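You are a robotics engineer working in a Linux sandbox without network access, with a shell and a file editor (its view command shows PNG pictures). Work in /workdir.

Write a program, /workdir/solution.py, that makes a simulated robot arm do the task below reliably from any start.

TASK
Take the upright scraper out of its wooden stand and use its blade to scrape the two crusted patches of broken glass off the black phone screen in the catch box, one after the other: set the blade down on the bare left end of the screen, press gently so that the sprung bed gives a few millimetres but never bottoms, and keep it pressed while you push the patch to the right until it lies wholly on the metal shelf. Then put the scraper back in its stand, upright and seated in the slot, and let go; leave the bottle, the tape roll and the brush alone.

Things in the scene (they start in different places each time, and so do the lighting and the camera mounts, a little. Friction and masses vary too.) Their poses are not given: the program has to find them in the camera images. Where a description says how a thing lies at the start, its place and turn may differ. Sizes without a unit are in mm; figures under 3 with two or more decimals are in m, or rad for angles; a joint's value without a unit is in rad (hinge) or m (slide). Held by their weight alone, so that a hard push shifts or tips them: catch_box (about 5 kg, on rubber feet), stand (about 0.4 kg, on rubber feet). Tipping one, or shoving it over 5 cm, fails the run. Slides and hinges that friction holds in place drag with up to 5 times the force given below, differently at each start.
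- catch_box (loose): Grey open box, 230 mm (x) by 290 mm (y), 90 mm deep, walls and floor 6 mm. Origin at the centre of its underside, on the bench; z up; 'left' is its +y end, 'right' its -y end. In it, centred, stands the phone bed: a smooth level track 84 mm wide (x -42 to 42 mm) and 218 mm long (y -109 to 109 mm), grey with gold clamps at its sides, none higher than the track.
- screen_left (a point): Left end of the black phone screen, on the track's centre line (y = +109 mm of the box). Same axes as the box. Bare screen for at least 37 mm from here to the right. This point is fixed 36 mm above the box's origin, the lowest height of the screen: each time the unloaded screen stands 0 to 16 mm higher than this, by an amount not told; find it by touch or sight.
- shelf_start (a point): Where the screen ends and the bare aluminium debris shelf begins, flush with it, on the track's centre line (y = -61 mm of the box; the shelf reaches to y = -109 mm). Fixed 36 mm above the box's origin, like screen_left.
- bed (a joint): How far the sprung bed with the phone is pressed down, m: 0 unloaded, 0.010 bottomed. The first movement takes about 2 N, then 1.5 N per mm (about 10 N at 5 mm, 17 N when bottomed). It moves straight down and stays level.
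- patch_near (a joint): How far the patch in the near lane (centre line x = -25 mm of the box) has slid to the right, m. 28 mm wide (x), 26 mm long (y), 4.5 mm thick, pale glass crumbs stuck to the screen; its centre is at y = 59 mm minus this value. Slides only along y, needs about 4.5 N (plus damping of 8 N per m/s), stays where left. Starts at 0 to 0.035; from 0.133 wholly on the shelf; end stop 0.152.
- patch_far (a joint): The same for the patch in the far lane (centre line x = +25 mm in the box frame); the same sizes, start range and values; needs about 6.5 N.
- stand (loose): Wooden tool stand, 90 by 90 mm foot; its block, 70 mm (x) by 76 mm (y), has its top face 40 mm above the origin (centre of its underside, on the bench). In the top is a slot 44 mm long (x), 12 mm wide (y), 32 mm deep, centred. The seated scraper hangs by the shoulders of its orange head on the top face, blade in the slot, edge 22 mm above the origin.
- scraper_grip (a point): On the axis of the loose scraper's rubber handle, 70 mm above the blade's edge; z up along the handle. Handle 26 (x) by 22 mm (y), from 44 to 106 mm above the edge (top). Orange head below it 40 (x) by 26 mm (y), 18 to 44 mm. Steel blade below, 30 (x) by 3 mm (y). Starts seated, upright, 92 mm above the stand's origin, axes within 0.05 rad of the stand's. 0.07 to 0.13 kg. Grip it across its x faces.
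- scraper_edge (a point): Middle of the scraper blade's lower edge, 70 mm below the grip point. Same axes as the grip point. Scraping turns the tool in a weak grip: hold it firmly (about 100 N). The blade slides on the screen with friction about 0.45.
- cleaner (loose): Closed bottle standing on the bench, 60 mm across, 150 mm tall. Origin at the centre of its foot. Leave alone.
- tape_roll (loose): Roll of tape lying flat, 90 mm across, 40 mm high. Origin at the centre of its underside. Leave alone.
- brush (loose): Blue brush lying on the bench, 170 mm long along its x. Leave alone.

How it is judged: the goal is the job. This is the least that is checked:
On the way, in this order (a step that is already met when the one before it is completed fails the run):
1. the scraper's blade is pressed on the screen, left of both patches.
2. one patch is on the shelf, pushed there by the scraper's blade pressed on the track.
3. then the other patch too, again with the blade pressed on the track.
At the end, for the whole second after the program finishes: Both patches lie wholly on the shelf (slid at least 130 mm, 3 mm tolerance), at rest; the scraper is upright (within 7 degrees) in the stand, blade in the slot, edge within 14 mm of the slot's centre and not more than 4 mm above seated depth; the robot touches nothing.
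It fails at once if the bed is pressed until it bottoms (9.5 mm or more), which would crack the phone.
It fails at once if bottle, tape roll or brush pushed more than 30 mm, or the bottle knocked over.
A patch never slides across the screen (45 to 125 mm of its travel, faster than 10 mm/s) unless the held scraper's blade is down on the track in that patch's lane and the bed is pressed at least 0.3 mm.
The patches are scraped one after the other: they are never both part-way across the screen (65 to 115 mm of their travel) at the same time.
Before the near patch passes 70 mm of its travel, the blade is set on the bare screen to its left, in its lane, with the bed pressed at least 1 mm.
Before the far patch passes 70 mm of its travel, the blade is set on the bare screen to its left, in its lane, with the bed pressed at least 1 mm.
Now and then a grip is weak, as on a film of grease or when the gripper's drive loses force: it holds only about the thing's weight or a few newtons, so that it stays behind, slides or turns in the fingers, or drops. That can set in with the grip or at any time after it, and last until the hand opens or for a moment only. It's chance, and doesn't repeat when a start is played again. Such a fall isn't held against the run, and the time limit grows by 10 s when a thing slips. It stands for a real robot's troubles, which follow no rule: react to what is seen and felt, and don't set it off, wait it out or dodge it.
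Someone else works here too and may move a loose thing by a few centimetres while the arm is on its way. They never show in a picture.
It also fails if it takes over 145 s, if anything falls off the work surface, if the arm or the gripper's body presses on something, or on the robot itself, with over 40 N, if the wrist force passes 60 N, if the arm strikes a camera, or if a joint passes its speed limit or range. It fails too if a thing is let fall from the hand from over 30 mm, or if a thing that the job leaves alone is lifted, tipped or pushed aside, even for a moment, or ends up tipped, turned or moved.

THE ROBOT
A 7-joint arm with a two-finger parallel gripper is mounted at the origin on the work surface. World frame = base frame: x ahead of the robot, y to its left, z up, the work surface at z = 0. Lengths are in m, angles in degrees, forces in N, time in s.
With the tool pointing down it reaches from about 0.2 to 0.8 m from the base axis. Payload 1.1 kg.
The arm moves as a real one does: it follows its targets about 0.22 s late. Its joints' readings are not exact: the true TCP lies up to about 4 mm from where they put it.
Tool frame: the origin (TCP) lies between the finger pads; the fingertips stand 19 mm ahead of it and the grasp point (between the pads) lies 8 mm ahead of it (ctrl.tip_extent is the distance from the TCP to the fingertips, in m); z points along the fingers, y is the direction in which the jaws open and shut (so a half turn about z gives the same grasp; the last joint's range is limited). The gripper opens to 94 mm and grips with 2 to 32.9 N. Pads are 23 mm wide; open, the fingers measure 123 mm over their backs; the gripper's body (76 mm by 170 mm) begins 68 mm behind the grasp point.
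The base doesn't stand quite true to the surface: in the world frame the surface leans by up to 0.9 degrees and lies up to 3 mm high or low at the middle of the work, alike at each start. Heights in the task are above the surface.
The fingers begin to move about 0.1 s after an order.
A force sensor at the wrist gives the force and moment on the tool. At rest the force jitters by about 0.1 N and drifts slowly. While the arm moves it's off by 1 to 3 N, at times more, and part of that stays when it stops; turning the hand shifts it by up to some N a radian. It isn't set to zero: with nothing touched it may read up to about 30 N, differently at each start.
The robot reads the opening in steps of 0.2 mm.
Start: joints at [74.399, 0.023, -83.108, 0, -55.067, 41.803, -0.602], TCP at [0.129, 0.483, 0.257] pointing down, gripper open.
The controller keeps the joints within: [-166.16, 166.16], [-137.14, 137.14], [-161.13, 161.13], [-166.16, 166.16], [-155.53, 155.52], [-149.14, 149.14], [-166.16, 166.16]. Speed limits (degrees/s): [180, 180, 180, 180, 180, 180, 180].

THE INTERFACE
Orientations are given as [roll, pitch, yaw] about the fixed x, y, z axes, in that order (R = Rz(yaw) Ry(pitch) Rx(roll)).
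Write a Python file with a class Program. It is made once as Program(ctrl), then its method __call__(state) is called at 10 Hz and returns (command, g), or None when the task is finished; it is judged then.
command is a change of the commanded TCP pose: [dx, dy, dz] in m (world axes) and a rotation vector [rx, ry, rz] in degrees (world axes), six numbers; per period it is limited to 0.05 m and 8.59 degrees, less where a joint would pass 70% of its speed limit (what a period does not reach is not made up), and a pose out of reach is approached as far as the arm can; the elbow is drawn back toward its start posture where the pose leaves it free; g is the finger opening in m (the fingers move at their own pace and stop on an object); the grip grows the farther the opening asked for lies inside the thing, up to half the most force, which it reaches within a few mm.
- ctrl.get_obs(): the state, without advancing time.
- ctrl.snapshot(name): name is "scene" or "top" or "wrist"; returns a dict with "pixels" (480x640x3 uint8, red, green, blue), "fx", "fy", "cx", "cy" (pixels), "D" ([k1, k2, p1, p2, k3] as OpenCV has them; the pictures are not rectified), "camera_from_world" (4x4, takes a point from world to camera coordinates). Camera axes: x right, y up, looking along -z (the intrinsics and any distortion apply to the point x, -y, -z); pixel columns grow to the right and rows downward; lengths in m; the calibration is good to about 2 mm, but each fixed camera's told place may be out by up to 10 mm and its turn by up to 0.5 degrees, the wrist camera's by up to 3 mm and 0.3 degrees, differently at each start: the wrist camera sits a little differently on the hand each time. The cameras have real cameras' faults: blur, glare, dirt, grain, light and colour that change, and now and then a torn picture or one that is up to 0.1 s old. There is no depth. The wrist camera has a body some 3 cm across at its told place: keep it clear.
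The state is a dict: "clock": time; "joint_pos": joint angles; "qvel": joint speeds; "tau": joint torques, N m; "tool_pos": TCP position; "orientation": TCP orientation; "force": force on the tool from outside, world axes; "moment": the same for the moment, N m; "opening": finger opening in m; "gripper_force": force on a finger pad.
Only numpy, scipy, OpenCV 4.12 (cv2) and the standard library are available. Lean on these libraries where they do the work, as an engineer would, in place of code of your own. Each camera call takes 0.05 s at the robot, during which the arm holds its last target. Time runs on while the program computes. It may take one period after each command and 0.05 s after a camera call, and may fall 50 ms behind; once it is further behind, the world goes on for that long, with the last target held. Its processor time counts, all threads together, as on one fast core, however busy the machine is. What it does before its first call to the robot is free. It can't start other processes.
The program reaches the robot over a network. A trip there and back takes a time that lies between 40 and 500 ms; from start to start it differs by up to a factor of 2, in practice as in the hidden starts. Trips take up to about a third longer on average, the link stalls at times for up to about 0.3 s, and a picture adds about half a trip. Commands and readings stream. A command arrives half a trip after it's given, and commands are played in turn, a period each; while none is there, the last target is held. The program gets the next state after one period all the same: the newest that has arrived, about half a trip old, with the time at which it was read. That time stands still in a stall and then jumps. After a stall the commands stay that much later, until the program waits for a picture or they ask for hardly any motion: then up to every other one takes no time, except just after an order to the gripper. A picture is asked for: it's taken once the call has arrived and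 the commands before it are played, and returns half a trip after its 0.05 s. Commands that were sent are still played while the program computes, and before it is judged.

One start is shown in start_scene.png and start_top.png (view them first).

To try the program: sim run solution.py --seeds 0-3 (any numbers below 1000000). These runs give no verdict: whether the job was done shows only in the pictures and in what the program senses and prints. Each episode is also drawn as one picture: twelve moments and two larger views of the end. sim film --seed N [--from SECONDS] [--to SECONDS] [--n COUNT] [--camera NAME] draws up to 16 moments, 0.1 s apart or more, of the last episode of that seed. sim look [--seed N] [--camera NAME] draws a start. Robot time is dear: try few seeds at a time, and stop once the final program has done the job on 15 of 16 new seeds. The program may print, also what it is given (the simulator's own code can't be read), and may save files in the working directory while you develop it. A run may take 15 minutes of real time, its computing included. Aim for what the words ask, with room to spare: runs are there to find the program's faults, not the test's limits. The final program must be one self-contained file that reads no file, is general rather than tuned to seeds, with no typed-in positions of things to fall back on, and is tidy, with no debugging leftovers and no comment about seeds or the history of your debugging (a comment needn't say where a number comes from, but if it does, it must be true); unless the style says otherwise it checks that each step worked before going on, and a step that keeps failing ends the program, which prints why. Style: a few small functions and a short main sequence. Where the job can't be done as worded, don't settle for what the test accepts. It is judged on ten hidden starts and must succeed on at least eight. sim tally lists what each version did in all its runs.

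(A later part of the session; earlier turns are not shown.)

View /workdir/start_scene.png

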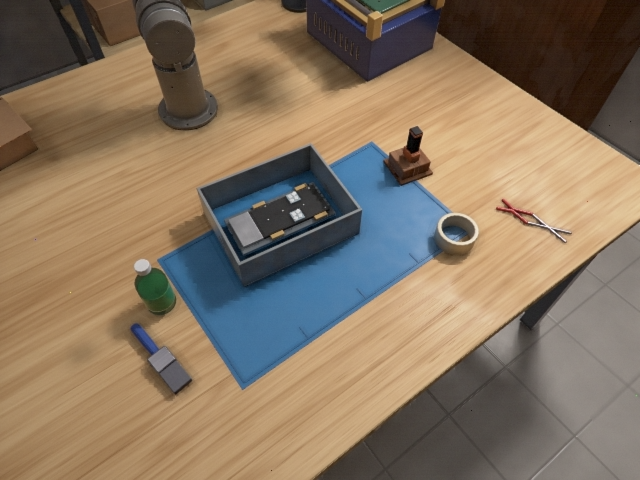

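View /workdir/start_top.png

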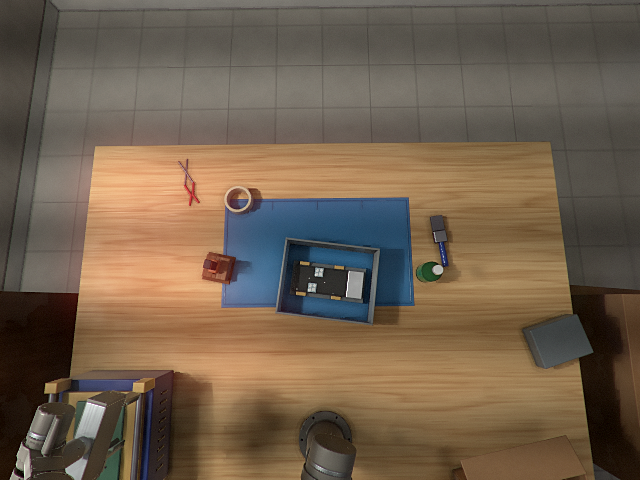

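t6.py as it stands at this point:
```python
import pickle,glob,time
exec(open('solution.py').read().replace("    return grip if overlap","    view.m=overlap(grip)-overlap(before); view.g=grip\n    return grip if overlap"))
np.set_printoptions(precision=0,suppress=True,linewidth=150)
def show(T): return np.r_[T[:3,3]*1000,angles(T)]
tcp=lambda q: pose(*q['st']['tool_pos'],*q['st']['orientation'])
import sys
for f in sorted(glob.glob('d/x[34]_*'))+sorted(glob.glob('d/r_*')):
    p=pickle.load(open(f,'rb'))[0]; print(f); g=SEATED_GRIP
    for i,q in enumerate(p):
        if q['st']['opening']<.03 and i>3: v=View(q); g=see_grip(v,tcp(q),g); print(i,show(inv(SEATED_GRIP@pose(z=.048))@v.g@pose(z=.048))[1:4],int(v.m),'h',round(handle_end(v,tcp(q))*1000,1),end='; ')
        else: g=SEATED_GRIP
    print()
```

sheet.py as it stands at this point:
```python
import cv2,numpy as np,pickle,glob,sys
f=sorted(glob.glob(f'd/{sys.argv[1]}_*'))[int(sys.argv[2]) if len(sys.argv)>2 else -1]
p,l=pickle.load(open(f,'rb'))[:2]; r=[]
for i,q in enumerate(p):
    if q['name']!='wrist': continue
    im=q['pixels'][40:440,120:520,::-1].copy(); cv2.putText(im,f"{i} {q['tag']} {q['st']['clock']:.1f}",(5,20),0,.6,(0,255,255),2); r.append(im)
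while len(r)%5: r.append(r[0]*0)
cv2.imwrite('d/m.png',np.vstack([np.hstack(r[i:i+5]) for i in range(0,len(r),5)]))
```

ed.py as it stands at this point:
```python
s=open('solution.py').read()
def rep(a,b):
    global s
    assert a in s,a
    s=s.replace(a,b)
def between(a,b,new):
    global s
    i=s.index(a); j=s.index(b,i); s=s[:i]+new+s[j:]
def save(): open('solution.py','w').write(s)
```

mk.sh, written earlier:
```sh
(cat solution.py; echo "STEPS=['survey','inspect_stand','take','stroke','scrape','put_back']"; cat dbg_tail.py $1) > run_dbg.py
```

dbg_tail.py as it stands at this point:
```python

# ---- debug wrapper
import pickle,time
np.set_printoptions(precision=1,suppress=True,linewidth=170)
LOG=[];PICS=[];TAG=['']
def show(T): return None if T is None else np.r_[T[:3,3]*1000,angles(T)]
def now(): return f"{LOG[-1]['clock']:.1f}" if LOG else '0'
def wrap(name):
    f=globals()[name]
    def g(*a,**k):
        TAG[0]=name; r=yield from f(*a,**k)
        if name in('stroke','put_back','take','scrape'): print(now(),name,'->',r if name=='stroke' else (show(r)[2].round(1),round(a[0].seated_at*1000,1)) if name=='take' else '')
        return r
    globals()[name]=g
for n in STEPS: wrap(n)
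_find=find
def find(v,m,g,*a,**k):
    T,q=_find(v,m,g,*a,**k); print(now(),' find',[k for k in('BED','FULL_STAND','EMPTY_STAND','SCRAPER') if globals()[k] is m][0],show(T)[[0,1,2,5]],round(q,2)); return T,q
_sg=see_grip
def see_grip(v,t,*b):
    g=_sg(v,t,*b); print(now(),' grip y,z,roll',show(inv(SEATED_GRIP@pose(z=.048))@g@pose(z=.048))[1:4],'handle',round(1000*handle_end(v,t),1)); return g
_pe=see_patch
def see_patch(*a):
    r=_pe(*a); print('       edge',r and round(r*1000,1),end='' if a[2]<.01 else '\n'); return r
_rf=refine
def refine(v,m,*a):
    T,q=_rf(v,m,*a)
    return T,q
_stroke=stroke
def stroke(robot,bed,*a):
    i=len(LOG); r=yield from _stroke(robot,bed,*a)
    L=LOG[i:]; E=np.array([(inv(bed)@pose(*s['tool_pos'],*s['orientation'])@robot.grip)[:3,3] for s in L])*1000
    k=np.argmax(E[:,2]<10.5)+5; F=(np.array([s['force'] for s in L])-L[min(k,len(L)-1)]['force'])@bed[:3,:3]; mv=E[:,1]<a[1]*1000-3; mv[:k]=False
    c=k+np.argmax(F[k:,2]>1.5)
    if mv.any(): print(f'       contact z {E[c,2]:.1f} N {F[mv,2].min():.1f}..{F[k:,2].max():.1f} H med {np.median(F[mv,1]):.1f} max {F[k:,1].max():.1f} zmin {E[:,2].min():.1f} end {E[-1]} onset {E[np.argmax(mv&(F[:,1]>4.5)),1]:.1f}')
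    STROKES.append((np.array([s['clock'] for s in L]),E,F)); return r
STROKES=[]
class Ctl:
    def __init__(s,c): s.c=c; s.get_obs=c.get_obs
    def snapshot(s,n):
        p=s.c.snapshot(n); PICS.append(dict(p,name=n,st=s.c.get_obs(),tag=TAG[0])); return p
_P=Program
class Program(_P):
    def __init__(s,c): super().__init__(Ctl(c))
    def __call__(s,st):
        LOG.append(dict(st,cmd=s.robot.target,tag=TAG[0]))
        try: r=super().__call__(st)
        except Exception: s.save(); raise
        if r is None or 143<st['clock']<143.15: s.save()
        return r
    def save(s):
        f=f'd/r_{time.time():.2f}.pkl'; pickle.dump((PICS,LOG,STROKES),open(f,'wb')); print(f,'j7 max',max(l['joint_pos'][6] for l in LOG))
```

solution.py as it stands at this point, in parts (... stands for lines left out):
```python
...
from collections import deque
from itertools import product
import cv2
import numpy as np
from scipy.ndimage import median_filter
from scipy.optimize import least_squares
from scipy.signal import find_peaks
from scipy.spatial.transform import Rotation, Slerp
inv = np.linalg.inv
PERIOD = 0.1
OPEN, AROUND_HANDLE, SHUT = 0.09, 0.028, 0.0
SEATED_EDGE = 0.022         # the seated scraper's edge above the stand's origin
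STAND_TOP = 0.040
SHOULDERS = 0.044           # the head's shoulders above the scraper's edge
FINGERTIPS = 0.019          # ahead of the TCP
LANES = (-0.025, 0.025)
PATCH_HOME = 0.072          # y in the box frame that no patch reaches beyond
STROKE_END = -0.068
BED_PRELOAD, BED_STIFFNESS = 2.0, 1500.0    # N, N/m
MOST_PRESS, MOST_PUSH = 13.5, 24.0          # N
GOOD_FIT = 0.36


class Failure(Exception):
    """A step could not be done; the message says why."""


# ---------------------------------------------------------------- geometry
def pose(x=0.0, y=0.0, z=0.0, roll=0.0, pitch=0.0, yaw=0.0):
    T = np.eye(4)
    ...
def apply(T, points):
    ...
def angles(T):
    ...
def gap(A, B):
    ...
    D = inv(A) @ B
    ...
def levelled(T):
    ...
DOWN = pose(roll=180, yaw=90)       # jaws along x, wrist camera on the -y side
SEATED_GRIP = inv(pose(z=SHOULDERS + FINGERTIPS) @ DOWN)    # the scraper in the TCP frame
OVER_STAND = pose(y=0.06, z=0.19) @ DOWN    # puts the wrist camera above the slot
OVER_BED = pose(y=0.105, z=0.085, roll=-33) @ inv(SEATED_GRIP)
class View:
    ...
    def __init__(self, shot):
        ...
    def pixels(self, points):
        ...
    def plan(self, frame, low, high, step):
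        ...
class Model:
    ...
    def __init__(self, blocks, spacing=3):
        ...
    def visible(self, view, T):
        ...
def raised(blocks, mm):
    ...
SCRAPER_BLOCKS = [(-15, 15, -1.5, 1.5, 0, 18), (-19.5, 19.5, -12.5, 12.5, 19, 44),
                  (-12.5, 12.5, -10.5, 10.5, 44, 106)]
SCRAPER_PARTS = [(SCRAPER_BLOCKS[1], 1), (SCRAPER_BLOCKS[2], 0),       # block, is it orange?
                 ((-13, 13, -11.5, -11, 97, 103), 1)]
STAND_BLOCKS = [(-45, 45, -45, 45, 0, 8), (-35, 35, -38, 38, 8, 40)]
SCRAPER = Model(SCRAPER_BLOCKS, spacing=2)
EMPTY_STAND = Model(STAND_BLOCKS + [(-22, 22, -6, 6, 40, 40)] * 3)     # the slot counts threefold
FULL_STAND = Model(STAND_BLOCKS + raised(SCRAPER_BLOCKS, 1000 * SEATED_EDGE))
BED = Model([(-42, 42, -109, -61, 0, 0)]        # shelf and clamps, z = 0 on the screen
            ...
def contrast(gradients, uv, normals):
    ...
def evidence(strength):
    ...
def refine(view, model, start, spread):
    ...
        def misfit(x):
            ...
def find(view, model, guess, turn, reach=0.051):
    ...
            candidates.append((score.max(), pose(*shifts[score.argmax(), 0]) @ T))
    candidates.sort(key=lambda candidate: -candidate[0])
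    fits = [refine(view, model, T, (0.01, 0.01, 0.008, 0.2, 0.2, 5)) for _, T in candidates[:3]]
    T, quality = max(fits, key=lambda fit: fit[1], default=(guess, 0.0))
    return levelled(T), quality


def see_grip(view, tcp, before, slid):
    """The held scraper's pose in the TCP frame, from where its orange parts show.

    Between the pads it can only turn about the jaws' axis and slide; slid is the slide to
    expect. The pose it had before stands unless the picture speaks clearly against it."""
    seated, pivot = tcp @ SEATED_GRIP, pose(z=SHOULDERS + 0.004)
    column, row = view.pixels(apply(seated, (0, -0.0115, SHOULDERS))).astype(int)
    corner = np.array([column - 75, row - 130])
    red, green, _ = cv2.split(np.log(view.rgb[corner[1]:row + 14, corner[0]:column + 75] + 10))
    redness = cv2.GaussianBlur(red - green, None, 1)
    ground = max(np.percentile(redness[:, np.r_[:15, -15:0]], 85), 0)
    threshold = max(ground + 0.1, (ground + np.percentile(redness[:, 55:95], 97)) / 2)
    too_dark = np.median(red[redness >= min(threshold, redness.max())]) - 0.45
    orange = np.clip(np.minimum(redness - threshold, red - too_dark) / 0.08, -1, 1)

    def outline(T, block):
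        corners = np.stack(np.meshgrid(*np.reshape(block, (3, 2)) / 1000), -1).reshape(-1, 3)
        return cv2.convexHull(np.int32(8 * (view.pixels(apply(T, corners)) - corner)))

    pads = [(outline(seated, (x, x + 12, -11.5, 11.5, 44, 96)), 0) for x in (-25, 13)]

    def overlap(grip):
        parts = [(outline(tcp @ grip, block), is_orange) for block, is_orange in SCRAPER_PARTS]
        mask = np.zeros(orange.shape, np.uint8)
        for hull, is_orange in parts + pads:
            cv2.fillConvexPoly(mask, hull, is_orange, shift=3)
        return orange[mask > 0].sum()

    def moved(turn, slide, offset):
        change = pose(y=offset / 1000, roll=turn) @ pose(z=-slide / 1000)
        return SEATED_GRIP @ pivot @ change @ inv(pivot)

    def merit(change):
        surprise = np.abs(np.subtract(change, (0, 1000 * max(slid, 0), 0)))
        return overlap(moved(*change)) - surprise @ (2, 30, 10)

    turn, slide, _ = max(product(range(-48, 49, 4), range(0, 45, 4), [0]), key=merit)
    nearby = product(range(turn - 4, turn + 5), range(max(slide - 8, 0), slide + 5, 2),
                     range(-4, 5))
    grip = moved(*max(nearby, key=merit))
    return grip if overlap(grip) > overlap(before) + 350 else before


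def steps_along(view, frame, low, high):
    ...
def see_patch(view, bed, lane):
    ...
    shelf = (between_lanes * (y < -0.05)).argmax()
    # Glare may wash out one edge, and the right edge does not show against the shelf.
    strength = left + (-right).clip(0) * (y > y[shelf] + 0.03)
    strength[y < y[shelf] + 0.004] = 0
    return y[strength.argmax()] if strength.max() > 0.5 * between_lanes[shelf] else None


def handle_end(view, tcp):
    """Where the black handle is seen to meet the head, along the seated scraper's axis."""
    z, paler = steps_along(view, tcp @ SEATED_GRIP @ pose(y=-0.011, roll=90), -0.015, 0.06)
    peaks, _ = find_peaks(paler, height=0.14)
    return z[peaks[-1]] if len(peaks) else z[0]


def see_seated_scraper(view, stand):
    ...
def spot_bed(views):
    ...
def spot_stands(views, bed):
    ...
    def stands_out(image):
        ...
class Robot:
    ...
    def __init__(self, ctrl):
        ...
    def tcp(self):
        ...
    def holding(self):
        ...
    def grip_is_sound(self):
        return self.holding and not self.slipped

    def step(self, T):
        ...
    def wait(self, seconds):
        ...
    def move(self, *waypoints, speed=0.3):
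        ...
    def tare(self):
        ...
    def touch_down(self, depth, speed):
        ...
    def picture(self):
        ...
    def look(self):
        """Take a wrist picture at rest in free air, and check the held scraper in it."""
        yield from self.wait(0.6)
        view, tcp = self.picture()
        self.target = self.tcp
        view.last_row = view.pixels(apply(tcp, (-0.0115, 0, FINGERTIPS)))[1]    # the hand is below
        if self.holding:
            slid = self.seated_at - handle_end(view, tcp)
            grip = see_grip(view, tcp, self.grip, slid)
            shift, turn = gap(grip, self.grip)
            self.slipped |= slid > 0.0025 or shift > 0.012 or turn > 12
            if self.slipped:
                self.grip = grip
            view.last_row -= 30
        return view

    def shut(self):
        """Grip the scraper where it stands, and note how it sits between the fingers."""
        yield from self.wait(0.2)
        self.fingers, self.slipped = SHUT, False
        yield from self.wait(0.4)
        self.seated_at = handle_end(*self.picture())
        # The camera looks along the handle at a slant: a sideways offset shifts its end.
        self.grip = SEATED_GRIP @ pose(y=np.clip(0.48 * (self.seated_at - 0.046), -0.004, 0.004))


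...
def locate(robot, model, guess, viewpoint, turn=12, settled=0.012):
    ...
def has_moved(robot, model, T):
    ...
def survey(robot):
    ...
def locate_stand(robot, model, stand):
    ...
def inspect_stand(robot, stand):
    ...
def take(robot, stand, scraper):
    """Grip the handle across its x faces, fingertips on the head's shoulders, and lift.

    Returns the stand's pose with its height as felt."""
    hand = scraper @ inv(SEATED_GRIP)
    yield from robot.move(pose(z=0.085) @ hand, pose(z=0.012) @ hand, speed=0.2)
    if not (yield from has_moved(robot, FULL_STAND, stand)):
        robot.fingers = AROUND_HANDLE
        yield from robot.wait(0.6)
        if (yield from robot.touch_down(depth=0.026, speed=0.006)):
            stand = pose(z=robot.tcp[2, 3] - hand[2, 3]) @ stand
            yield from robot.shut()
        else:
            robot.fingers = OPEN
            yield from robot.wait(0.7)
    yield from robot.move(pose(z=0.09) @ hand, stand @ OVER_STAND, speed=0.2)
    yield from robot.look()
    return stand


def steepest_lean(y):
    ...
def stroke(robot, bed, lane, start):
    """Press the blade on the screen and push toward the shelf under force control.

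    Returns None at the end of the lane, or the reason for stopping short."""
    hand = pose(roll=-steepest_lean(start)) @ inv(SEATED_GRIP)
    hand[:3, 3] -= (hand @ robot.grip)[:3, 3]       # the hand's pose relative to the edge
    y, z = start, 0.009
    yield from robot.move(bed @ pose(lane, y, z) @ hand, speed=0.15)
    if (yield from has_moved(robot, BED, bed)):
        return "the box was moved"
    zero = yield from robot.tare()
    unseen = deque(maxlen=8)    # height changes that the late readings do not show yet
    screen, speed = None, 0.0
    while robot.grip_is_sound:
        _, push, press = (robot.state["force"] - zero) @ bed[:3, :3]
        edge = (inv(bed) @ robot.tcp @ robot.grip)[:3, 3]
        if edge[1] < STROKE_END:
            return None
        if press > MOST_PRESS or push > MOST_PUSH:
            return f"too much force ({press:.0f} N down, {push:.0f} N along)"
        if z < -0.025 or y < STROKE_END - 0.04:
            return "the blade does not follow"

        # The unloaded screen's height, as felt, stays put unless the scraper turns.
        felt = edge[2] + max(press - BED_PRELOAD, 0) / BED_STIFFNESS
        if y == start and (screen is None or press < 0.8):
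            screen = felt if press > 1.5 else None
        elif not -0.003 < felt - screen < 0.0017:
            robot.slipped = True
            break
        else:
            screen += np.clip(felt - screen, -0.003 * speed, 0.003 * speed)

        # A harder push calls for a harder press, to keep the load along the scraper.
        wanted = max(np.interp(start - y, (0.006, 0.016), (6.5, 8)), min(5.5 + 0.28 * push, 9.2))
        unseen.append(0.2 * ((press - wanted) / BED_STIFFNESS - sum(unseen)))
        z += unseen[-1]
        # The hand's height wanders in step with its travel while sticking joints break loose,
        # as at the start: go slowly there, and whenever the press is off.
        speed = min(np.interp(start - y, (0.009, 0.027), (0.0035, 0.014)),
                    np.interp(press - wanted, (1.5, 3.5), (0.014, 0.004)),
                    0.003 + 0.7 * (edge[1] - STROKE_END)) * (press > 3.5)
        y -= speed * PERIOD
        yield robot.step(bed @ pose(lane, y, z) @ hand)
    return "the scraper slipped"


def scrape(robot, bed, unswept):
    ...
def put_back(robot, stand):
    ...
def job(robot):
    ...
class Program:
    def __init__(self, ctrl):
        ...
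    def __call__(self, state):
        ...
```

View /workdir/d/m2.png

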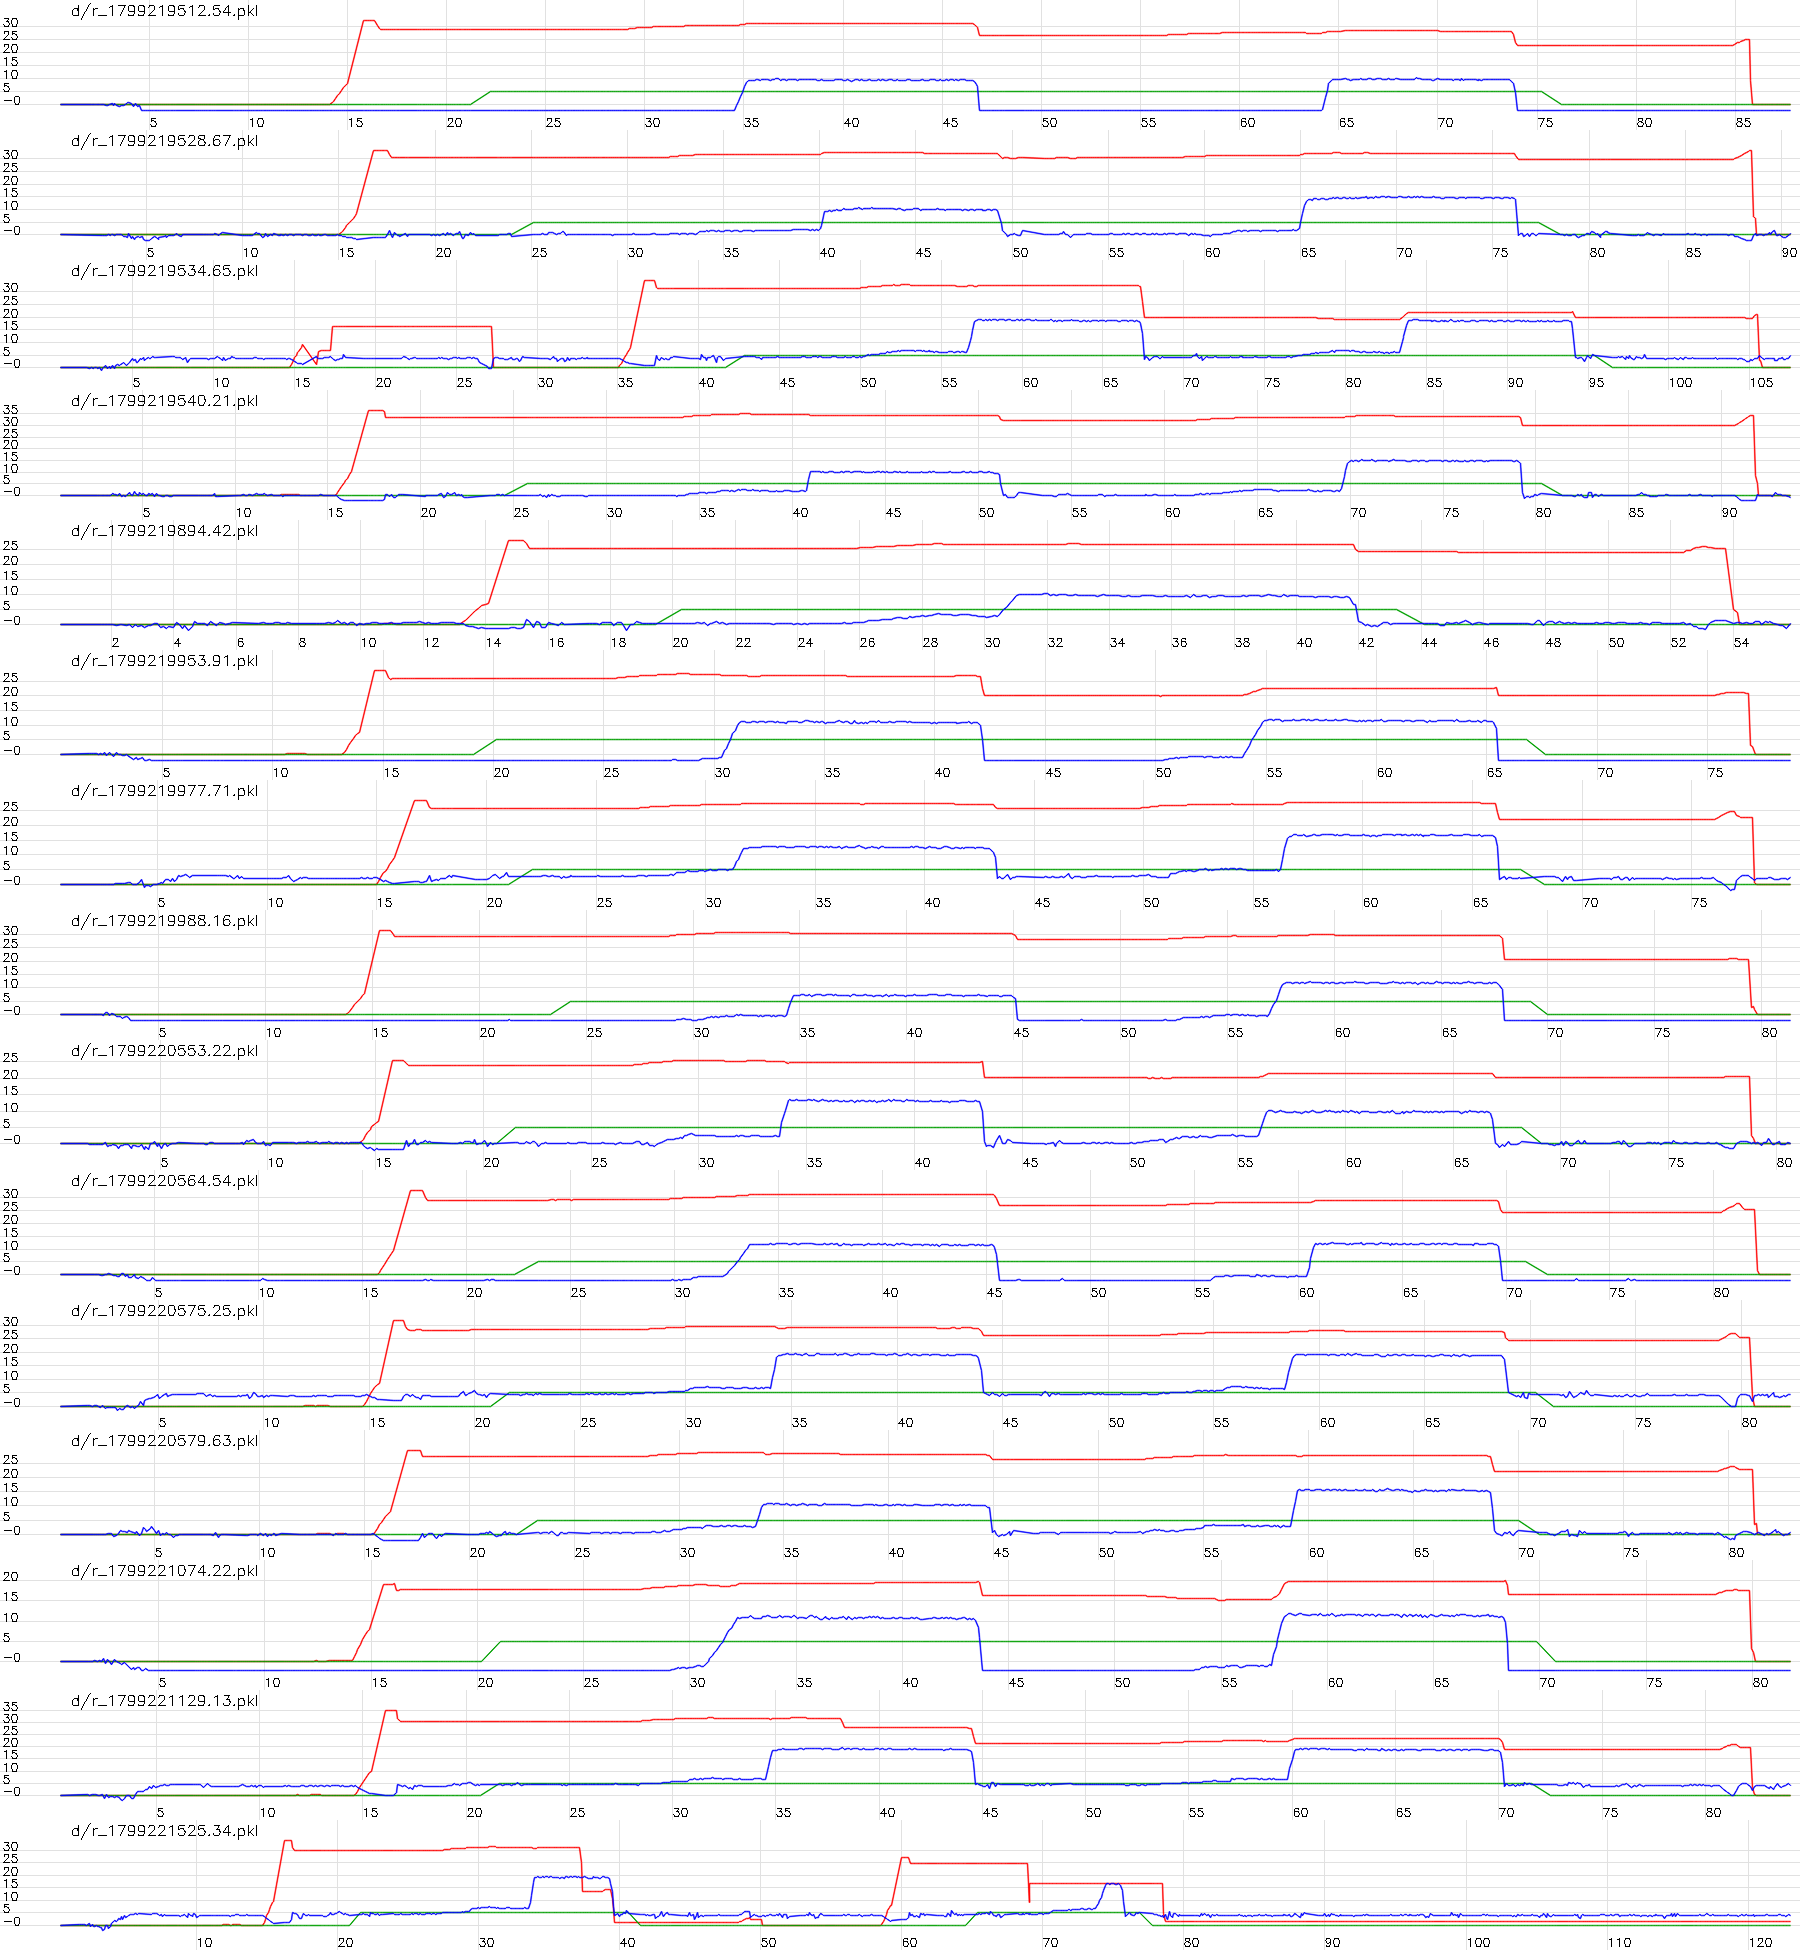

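```bash
cd /workdir && cat > t6.py <<'E'
import pickle,glob,time
exec(open('solution.py').read().replace("    return grip if overlap","    view.m=(overlap(grip),overlap(before),overlap(SEATED_GRIP)); view.g=grip\n    return grip if overlap"))
np.set_printoptions(precision=0,suppress=True,linewidth=150)
def show(T): return np.r_[T[:3,3]*1000,angles(T)]
tcp=lambda q: pose(*q['st']['tool_pos'],*q['st']['orientation'])
import sys
for f in sorted(glob.glob('d/r_*')):
    p=pickle.load(open(f,'rb'))[0]; print(f); g=SEATED_GRIP; h0=None
    for i,q in enumerate(p):
        if q['st']['opening']<.03 and i>3:
            v=View(q); h=handle_end(v,tcp(q))
            if h0 is None: h0=h; continue
            g=see_grip(v,tcp(q),g,h0-h); a=show(inv(SEATED_GRIP@pose(z=.048))@v.g@pose(z=.048))[1:4]; m=v.m
            see_grip(v,tcp(q),g,0); b=show(inv(SEATED_GRIP@pose(z=.048))@v.g@pose(z=.048))[1:4]
            if abs(h0-h)>.002 or abs(a).max()>9: print('  ',i,q['tag'],a,np.array(m),'slid',round((h0-h)*1000,1),'| prior0',b,int(v.m[0]),'pad',round(q['st']['gripper_force'],1))
        else: g=SEATED_GRIP; h0=None
E
python3 t6.py; python3 sheet.py r -1
```

View /workdir/d/m.png

```text
d/r_1799217834.19.pkl
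d/r_1799218106.09.pkl
   9 stroke [-1.  0.  5.] [1753. 1366. 1621.] slid -3.0 | prior0 [-1.  0.  5.] 1753 pad 19.4
   17 put_back [-3.  0.  1.] [1457.  704.  704.] slid -3.5 | prior0 [-3.  0.  1.] 1457 pad 23.7
d/r_1799218767.81.pkl
d/r_1799218927.76.pkl
   5 scrape [-1.  0.  0.] [2261. 2085. 2085.] slid -2.0 | prior0 [-1.  0.  0.] 2261 pad 16.5
   7 stroke [ 3.  0. 20.] [  639. -2698. -2008.] slid -12.0 | prior0 [ 3.  0. 20.] 638 pad 17.4
   8 put_back [ 4.  0. 26.] [  301.  -332. -2684.] slid -13.5 | prior0 [ 4.  0. 26.] 300 pad 17.4
   9 put_back [ 4.  0. 28.] [   26.   -19. -2677.] slid -14.5 | prior0 [ 4.  0. 28.] 25 pad 17.4
   10 put_back [ 4.  0. 26.] [  325.   325. -2647.] slid -13.0 | prior0 [ 4.  0. 26.] 324 pad 17.4
   11 put_back [ 4.  0. 26.] [  325.   325. -2694.] slid -13.5 | prior0 [ 4.  0. 26.] 324 pad 17.4
d/r_1799219512.54.pkl
d/r_1799219528.67.pkl
d/r_1799219534.65.pkl
   12 stroke [-1. -2.  3.] [2024. 1754. 1754.] slid 2.0 | prior0 [-2. -0.  3.] 2034 pad 20.0
   13 stroke [-1. -2.  4.] [1976. 1718. 1718.] slid 2.0 | prior0 [-2.  0.  5.] 1987 pad 19.8
d/r_1799219540.21.pkl
d/r_1799219894.42.pkl
d/r_1799219953.91.pkl
d/r_1799219977.71.pkl
d/r_1799219988.16.pkl
d/r_1799220553.22.pkl
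d/r_1799220564.54.pkl
d/r_1799220575.25.pkl
d/r_1799220579.63.pkl
d/r_1799221074.22.pkl
d/r_1799221129.13.pkl
d/r_1799221525.34.pkl
   10 stroke [ 3.  0. 24.] [  198. -1911. -2673.] slid -0.5 | prior0 [ 3.  0. 24.] 198 pad 1.0
   11 put_back [ 6. -3. 29.] [   79.  -108. -2687.] slid 3.0 | prior0 [ 3.  0. 28.] 63 pad 1.0
   18 stroke [ 23. -44.  23.] [  673. -1422. -1856.] slid 61.0 | prior0 [ 4.  0. 20.] 758 pad 16.4
   19 put_back [ 7. -9. 21.] [  643.   608. -1992.] slid 10.0 | prior0 [ 3.  0. 20.] 704 pad 1.2
   20 put_back [ 4. -7. 24.] [  669.   602. -2055.] slid 9.5 | prior0 [ 4.  0. 20.] 743 pad 1.2
   21 put_back [ 6. -9. 25.] [  616.   596. -2105.] slid 9.5 | prior0 [ 3.  0. 20.] 679 pad 1.2
   22 put_back [ 4. -7. 24.] [  664.   598. -2061.] slid 9.5 | prior0 [ 4.  0. 20.] 739 pad 1.2
   23 put_back [ 7. -8. 20.] [  639.   593. -2051.] slid 9.5 | prior0 [ 4.  0. 20.] 735 pad 1.2
```

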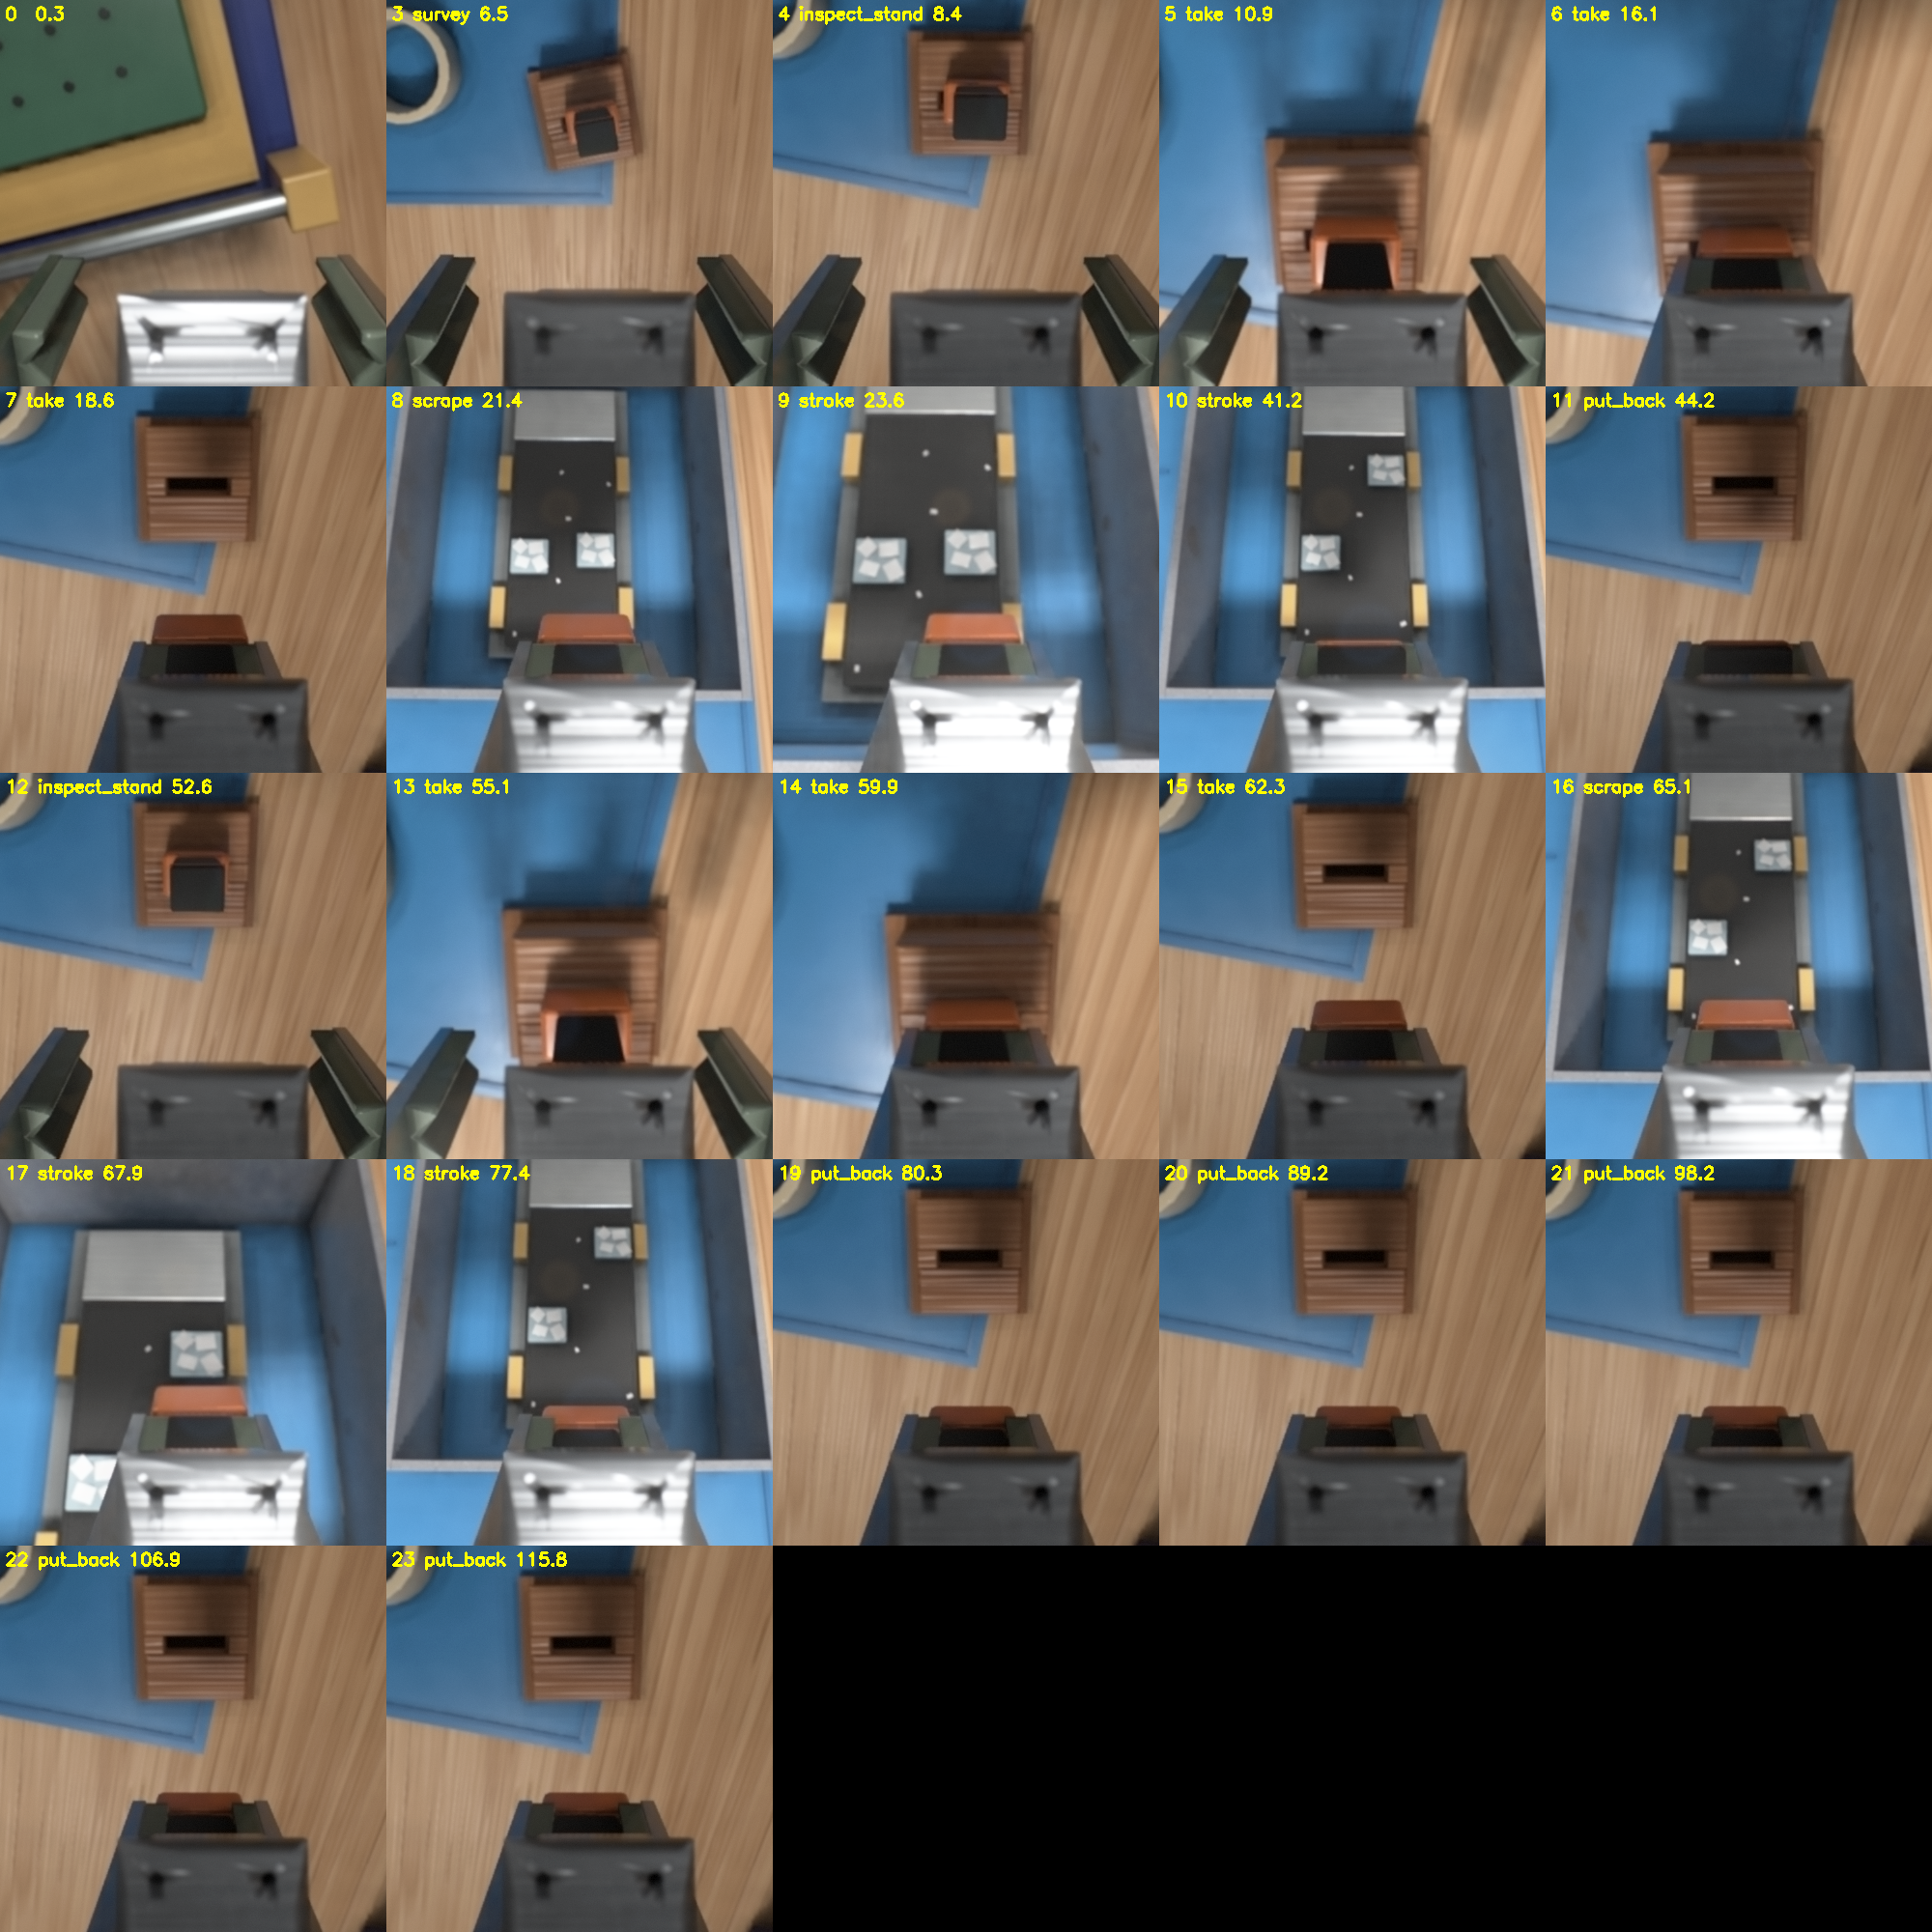

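```bash
cd /workdir && cat > t16.py <<'E'
import pickle,glob,numpy as np
for f in sorted(glob.glob('d/r_*'))[2:]:
    p,l,S=pickle.load(open(f,'rb')); o=[]
    for t,E,F in S:
        g=np.array([x['gripper_force'] for x in l if t[0]<=x['clock']<=t[-1]]); o.append(f"{(g/np.maximum.accumulate(g)).min():.2f}/{g.min():.1f}")
    sh=[round(b['st']['gripper_force'],1) for a,b in zip(p,p[1:]) if a['st']['opening']>.05 and b['st']['opening']<.03]
    print(f[-11:-4],'shut',sh,o)
E
python3 t16.py
```

```text
8767.81 shut [28.8] ['0.93/28.7', '0.97/19.1']
8927.76 shut [16.4, 29.0] ['1.00/16.4', '0.96/29.0', '0.99/22.6']
9512.54 shut [32.5] ['0.99/29.0', '0.99/26.4']
9528.67 shut [33.5] ['0.99/30.8', '0.99/30.4']
9534.65 shut [34.6] ['0.98/31.3', '0.95/19.1']
9540.21 shut [36.6] ['0.98/33.4', '0.99/32.0']
9894.42 shut [28.1] ['0.99/25.3']
9953.91 shut [28.9] ['0.97/25.8', '0.99/19.9']
9977.71 shut [28.7] ['0.99/25.7', '0.99/25.8']
9988.16 shut [31.6] ['0.98/29.2', '0.99/27.8']
0553.22 shut [25.5] ['0.96/23.8', '0.99/19.9']
0564.54 shut [32.9] ['1.00/29.0', '0.99/26.7']
0575.25 shut [31.9] ['0.97/28.2', '0.99/26.1']
0579.63 shut [29.7] ['0.97/27.5', '0.98/26.4']
1074.22 shut [19.0] ['0.98/17.7', '0.94/15.2']
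1129.13 shut [35.3] ['0.87/27.9', '0.99/21.6']
1525.34 shut [34.0, 27.2] ['0.43/13.4', '0.36/9.0']
```

```bash
cd /workdir && cat > e1.py <<'E'
from ed import *
import ed
rep("""GOOD_FIT = 0.36
""","""FULL_GRIP = 16.4            # N on a pad; the head's shoulders add to it while they bear
GOOD_FIT = 0.36
""")
rep('''def see_grip(view, tcp, before, slid):
    """The held scraper's pose in the TCP frame, from where its orange parts show.

    Between the pads it can only turn about the jaws' axis and slide; slid is the slide to
    expect. The pose it had before stands unless the picture speaks clearly against it."""''',
'''def see_grip(view, tcp, before, slid):
    """The held scraper's pose in the TCP frame, from where its orange parts show.

    Between the pads it can only turn about the jaws' axis and slide; slid is the slide to
    expect. Also returns whether the picture speaks clearly against the pose it had before."""''')
rep("""    return grip if overlap(grip) > overlap(before) + 350 else before
""","""    shift, turn = gap(grip, before)
    return grip, (shift > 0.012 or turn > 12) and overlap(grip) > overlap(before) + 350
""")
rep("def handle_end(view, tcp):","def handle_end(view, tcp, default):")
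rep("else z[0]","else default")
rep("""        return self.holding and not self.slipped
""","""        return self.holding and not self.slipped and self.state["gripper_force"] > FULL_GRIP - 2
""")
between("            slid = self.seated_at - handle_end","            if self.slipped:","""            slid = self.seated_at - handle_end(view, tcp, self.seated_at)
            grip, has_shifted = see_grip(view, tcp, self.grip, slid)
            self.slipped |= has_shifted or slid > 0.0025
""")
rep("""        self.fingers, self.slipped = SHUT, False
        yield from self.wait(0.4)
        self.seated_at = handle_end(*self.picture())
""","""        self.fingers = SHUT
        yield from self.wait(0.4)
        self.seated_at = handle_end(*self.picture(), SHOULDERS)
        self.slipped = self.state["gripper_force"] < FULL_GRIP + 3
""")
rep("""            yield from robot.shut()
        else:
            robot.fingers = OPEN
""","""            yield from robot.shut()
        if not robot.grip_is_sound:
            robot.fingers = AROUND_HANDLE
            yield from robot.wait(0.3)
            yield from robot.move(pose(z=0.012) @ robot.tcp)
            robot.fingers = OPEN
""")
rep("""    screen, speed = None, 0.0
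""","""    screen, speed, firmest = None, 0.0, 0.0
""")
rep("""        # The unloaded screen's height, as felt, stays put unless the scraper turns.
""","""        # A slip shows as a fall in the pads' force, or as a drift in the felt screen height.
        firmest = max(firmest, robot.state["gripper_force"])
        robot.slipped = robot.state["gripper_force"] < 0.85 * firmest
""")
rep("""            robot.slipped = True
            break
        else:
            screen += np.clip(felt - screen, -0.003 * speed, 0.003 * speed)
""","""            robot.slipped = True
        else:
            screen += np.clip(felt - screen, -0.003 * speed, 0.003 * speed)
        if robot.slipped:
            break
""")
save()
E
python3 e1.py
python3 - <<'E'
s=open('/workdir/dbg_tail.py').read()
s=s.replace("g=_sg(v,t,*b); print","r=_sg(v,t,*b); g=r[0]; print").replace("handle_end(v,t),1)); return g","handle_end(v,t,0),1),'pad',round(LOG[-1]['gripper_force'],1),r[1] or ''); return r")
open('/workdir/dbg_tail.py','w').write(s)
E
sh mk.sh; (cat run_dbg.py; echo "EV=[('push',3.)]; G=.02597"; cat fault_tail.py) > fa.py;  (cat run_dbg.py; echo "EV=[('grip',0.),('push',.2)]; G=.02597"; cat fault_tail.py) > fb.py
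(sim run fa.py --seeds 110 > d/fa.txt &  sim run fb.py --seeds 106 > d/fb.txt; wait); cat d/fa.txt d/fb.txt
```

```text
seed 110: ran (121.88 s, 3.38 s of it while the program computed)
  peaks (forces smoothed over 0.04 s; joint_speed as a share of its limit): {'wrist_N': 21.86, 'joint_speed': 0.29}
  printed:
    5.9  find FULL_STAND [415.5 240.4   0.3  11.5] 0.61
    7.8  find FULL_STAND [415.2 240.6   0.1  11.3] 0.6
    7.8  find SCRAPER [412.3 239.1  25.5  10.9] 0.67
    10.3  find FULL_STAND [415.9 240.9   1.2  11.7] 0.61
    17.9  grip y,z,roll [1. 0. 4.] handle 50.8 pad 30.1 
    17.9 take -> (np.float64(-1.8), np.float64(50.8))
    20.7  grip y,z,roll [2. 0. 1.] handle 50.8 pad 30.1 
    20.7  find BED [542.7 -81.9  37.6  -0.5] 0.79
           edge 49.8       edge 54.8
    23.1  grip y,z,roll [2. 0. 0.] handle 50.8 pad 30.1 
    23.1  find BED [543.1 -81.7  38.5  -0.6] 0.74
    37.0 INJECT push
    37.7 stroke -> the scraper slipped
           contact z -1.3 N 8.0..10.7 H med 11.8 max 15.2 zmin -7.2 end [-24.4   2.5  -6. ] onset 49.7
    stroke stopped short: the scraper slipped
    39.4  grip y,z,roll [ 2.  0. 12.] handle 50.8 pad 1.0 True
    39.4  find BED [542.6 -81.5  37.6  -0.3] 0.79
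           edge -3.7       edge 54.3
    39.4 scrape -> 
    42.4  grip y,z,roll [ 2.4 -1.9 13. ] handle 48.2 pad 1.0 
    42.4  find EMPTY_STAND [414.  240.3   1.   10.8] 0.63
    50.3 put_back -> 
    51.4  find FULL_STAND [414.1 240.6  -0.9  10.8] 0.57
    51.4  find SCRAPER [414.7 241.3  20.5   9.7] 0.68
    no sound grip on the scraper: taking it anew
    53.8  find FULL_STAND [414.4 241.   -0.7  10.9] 0.61
    61.1  grip y,z,roll [ 0. -2.  1.] handle 43.8 pad 17.4 
    61.1 take -> (np.float64(-1.8), np.float64(44.8))
    63.9  grip y,z,roll [-1.  0.  1.] handle 44.3 pad 17.4 
    63.9  find BED [542.5 -81.7  37.6  -0.3] 0.79
           edge -3.7       edge 54.3
    66.8  grip y,z,roll [-1.  0. -1.] handle 44.3 pad 17.4 
    66.8  find BED [543.5 -81.6  37.   -0.7] 0.77
    81.4 stroke -> None
           contact z -1.3 N 6.9..11.2 H med 14.6 max 15.1 zmin -7.6 end [-24.3 -68.2  -6.2] onset -2.3
    83.4  grip y,z,roll [-1.  0.  1.] handle 44.3 pad 18.9 
    83.4  find BED [542.6 -81.9  37.3  -0.2] 0.79
           edge None       edge 54.8
    85.8  grip y,z,roll [-1.  0. -1.] handle 44.3 pad 18.9 
    85.8  find BED [542.6 -82.1  37.8  -0.2] 0.76
    105.5 stroke -> None
           contact z -0.2 N 8.3..10.7 H med 14.4 max 15.2 zmin -6.4 end [ 25.3 -68.2  -4.5] onset 55.0
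    107.5  grip y,z,roll [-1.  0.  2.] handle 44.3 pad 19.0 
    107.5  find BED [542.5 -82.2  36.9  -0.3] 0.78
           edge None       edge None
    107.5 scrape -> 
    110.5  grip y,z,roll [ 0.1 -2.   2. ] handle 43.8 pad 19.0 
    110.5  find EMPTY_STAND [414.  240.3   0.3  10.7] 0.65
    118.5 put_back -> 
    119.6  find FULL_STAND [414.1 240.4  -1.   10.8] 0.59
    119.6  find SCRAPER [414.7 239.1  22.4  10.4] 0.67
    done: both patches are on the shelf and the scraper is in its stand
    d/r_1799222343.21.pkl j7 max 122.98643699319194
    peak N 11.1 min pad 30.1
    peak N 11.2 min pad 17.4
    peak N 10.8 min pad 18.8
seed 110 drawn, picture: /workdir/pics/film_38_110.png
1 run
seed 106: stopped at 155.01 s: out of time (155.01 s, 4.14 s of it while the program computed)
  peaks (forces smoothed over 0.04 s; joint_speed as a share of its limit): {'wrist_N': 20.4, 'joint_speed': 0.28}
  printed:
    5.9  find FULL_STAND [482.6 238.3   0.1 -18.4] 0.71
    7.8  find FULL_STAND [482.  238.6   1.3 -17.6] 0.68
    7.8  find SCRAPER [480.1 236.7  26.3 -20.1] 0.73
    10.3  find FULL_STAND [482.6 238.8  -0.1 -17.9] 0.67
    14.4 INJECT grip
    18.4 take -> (np.float64(-0.9), np.float64(51.8))
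    19.7  find FULL_STAND [482.8 238.4   1.9 -18.4] 0.64
    19.7  find SCRAPER [487.6 235.1  24.8 -28.3] 0.73
    no sound grip on the scraper: taking it anew
    22.3  find FULL_STAND [482.3 238.4   2.8 -17.6] 0.66
    29.5  grip y,z,roll [1. 0. 5.] handle 50.8 pad 26.1 
    29.5 take -> (np.float64(-1.0), np.float64(51.3))
    32.3  grip y,z,roll [ 2. -2.  0.] handle 48.2 pad 16.4 
    32.3  find BED [680.4 -24.4  53.7  -1.5] 0.78
           edge 67.3       edge 61.8
    32.3 scrape -> 
    35.2  grip y,z,roll [ 3. -4.  0.] handle 48.2 pad 16.5 
    35.2  find EMPTY_STAND [481.5 237.4  -0.1 -18.1] 0.74
    43.4 put_back -> 
    44.5  find FULL_STAND [481.9 237.5  -0.1 -19.1] 0.66
    44.5  find SCRAPER [481.6 235.8  23.1 -17.7] 0.67
    no sound grip on the scraper: taking it anew
    47.0  find FULL_STAND [482.1 237.7  -0.3 -18.7] 0.67
    54.2  grip y,z,roll [1. 0. 2.] handle 48.8 pad 25.6 
    54.2 take -> (np.float64(-1.1), np.float64(48.8))
    56.9  grip y,z,roll [1. 0. 2.] handle 48.8 pad 25.6 
    56.9  find BED [680.5 -24.3  53.6  -1.6] 0.79
           edge 66.8       edge 61.8
    59.2  grip y,z,roll [1. 0. 0.] handle 48.8 pad 25.6 
    59.2  find BED [680.7 -24.1  54.8  -1.8] 0.79
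    69.5 INJECT push
    70.1 stroke -> the scraper slipped
           contact z -0.4 N 9.1..11.9 H med 5.9 max 15.2 zmin -7.0 end [-27.1  58.4  -5.7] onset 67.2
    stroke stopped short: the scraper slipped
    71.7  grip y,z,roll [ 2.6 -1.9 17. ] handle 47.2 pad 1.0 True
    71.7  find BED [680.5 -24.3  53.6  -1.6] 0.78
           edge 59.8       edge 61.8
    71.7 scrape -> 
    74.5  grip y,z,roll [ 2.8 -1.8 23. ] handle 47.8 pad 1.0 
    74.5  find EMPTY_STAND [481.6 237.2  -0.4 -18.4] 0.73
    82.1 put_back -> 
    83.3  find FULL_STAND [481.7 236.9   0.1 -18.7] 0.69
    83.3  find SCRAPER [481.3 238.5  25.1 -18.1] 0.69
    no sound grip on the scraper: taking it anew
    85.8  find FULL_STAND [482.1 237.5   0.8 -18.5] 0.64
    93.0  grip y,z,roll [1. 0. 2.] handle 49.2 pad 28.7 
    93.0 take -> (np.float64(-1.0), np.float64(49.8))
    95.6  grip y,z,roll [ 2.1 -2.   2. ] handle 48.8 pad 28.7 
    95.6  find BED [680.4 -24.5  53.7  -1.6] 0.79
           edge 59.8       edge 61.8
    97.9  grip y,z,roll [ 2. -2.  1.] handle 48.8 pad 28.7 
    97.9  find BED [680.8 -23.9  55.   -1.9] 0.79
    117.7 stroke -> None
           contact z -0.5 N 8.8..11.1 H med 14.9 max 15.6 zmin -6.8 end [-26.2 -68.4  -4.6] onset 60.3
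    119.8  grip y,z,roll [ 2.1 -2.   4. ] handle 48.8 pad 20.2 
    119.8  find BED [680.5 -24.6  53.2  -1.5] 0.78
           edge None       edge 61.8
    122.1  grip y,z,roll [ 2.1 -2.   4. ] handle 48.8 pad 20.2 
    122.1  find BED [680.1 -24.6  53.5  -1.3] 0.77
    141.2 stroke -> None
           contact z 1.4 N 8.3..11.3 H med 14.6 max 15.1 zmin -5.2 end [ 27.2 -68.4  -3. ] onset 61.9
    d/r_1799222388.20.pkl j7 max 144.37275649571944
    peak N 15.3 min pad 25.6
    peak N 10.9 min pad 28.7
    peak N 11.2 min pad 20.0
    d/r_1799222388.48.pkl j7 max 144.37275649571944
    peak N 15.3 min pad 25.6
    peak N 10.9 min pad 28.7
    peak N 11.2 min pad 20.0
    143.2  grip y,z,roll [ 2.1 -2.   4. ] handle 49.2 pad 20.1 
    143.2  find BED [680.4 -24.6  53.2  -1.6] 0.77
           edge None       edge None
    143.2 scrape -> 
    146.0  grip y,z,roll [ 1.3 -2.   8. ] handle 49.2 pad 20.1 
    146.0  find EMPTY_STAND [481.6 237.1   0.2 -19. ] 0.74
    154.1 put_back -> 
seed 106 drawn, picture: /workdir/pics/film_37_106.png
1 run
```

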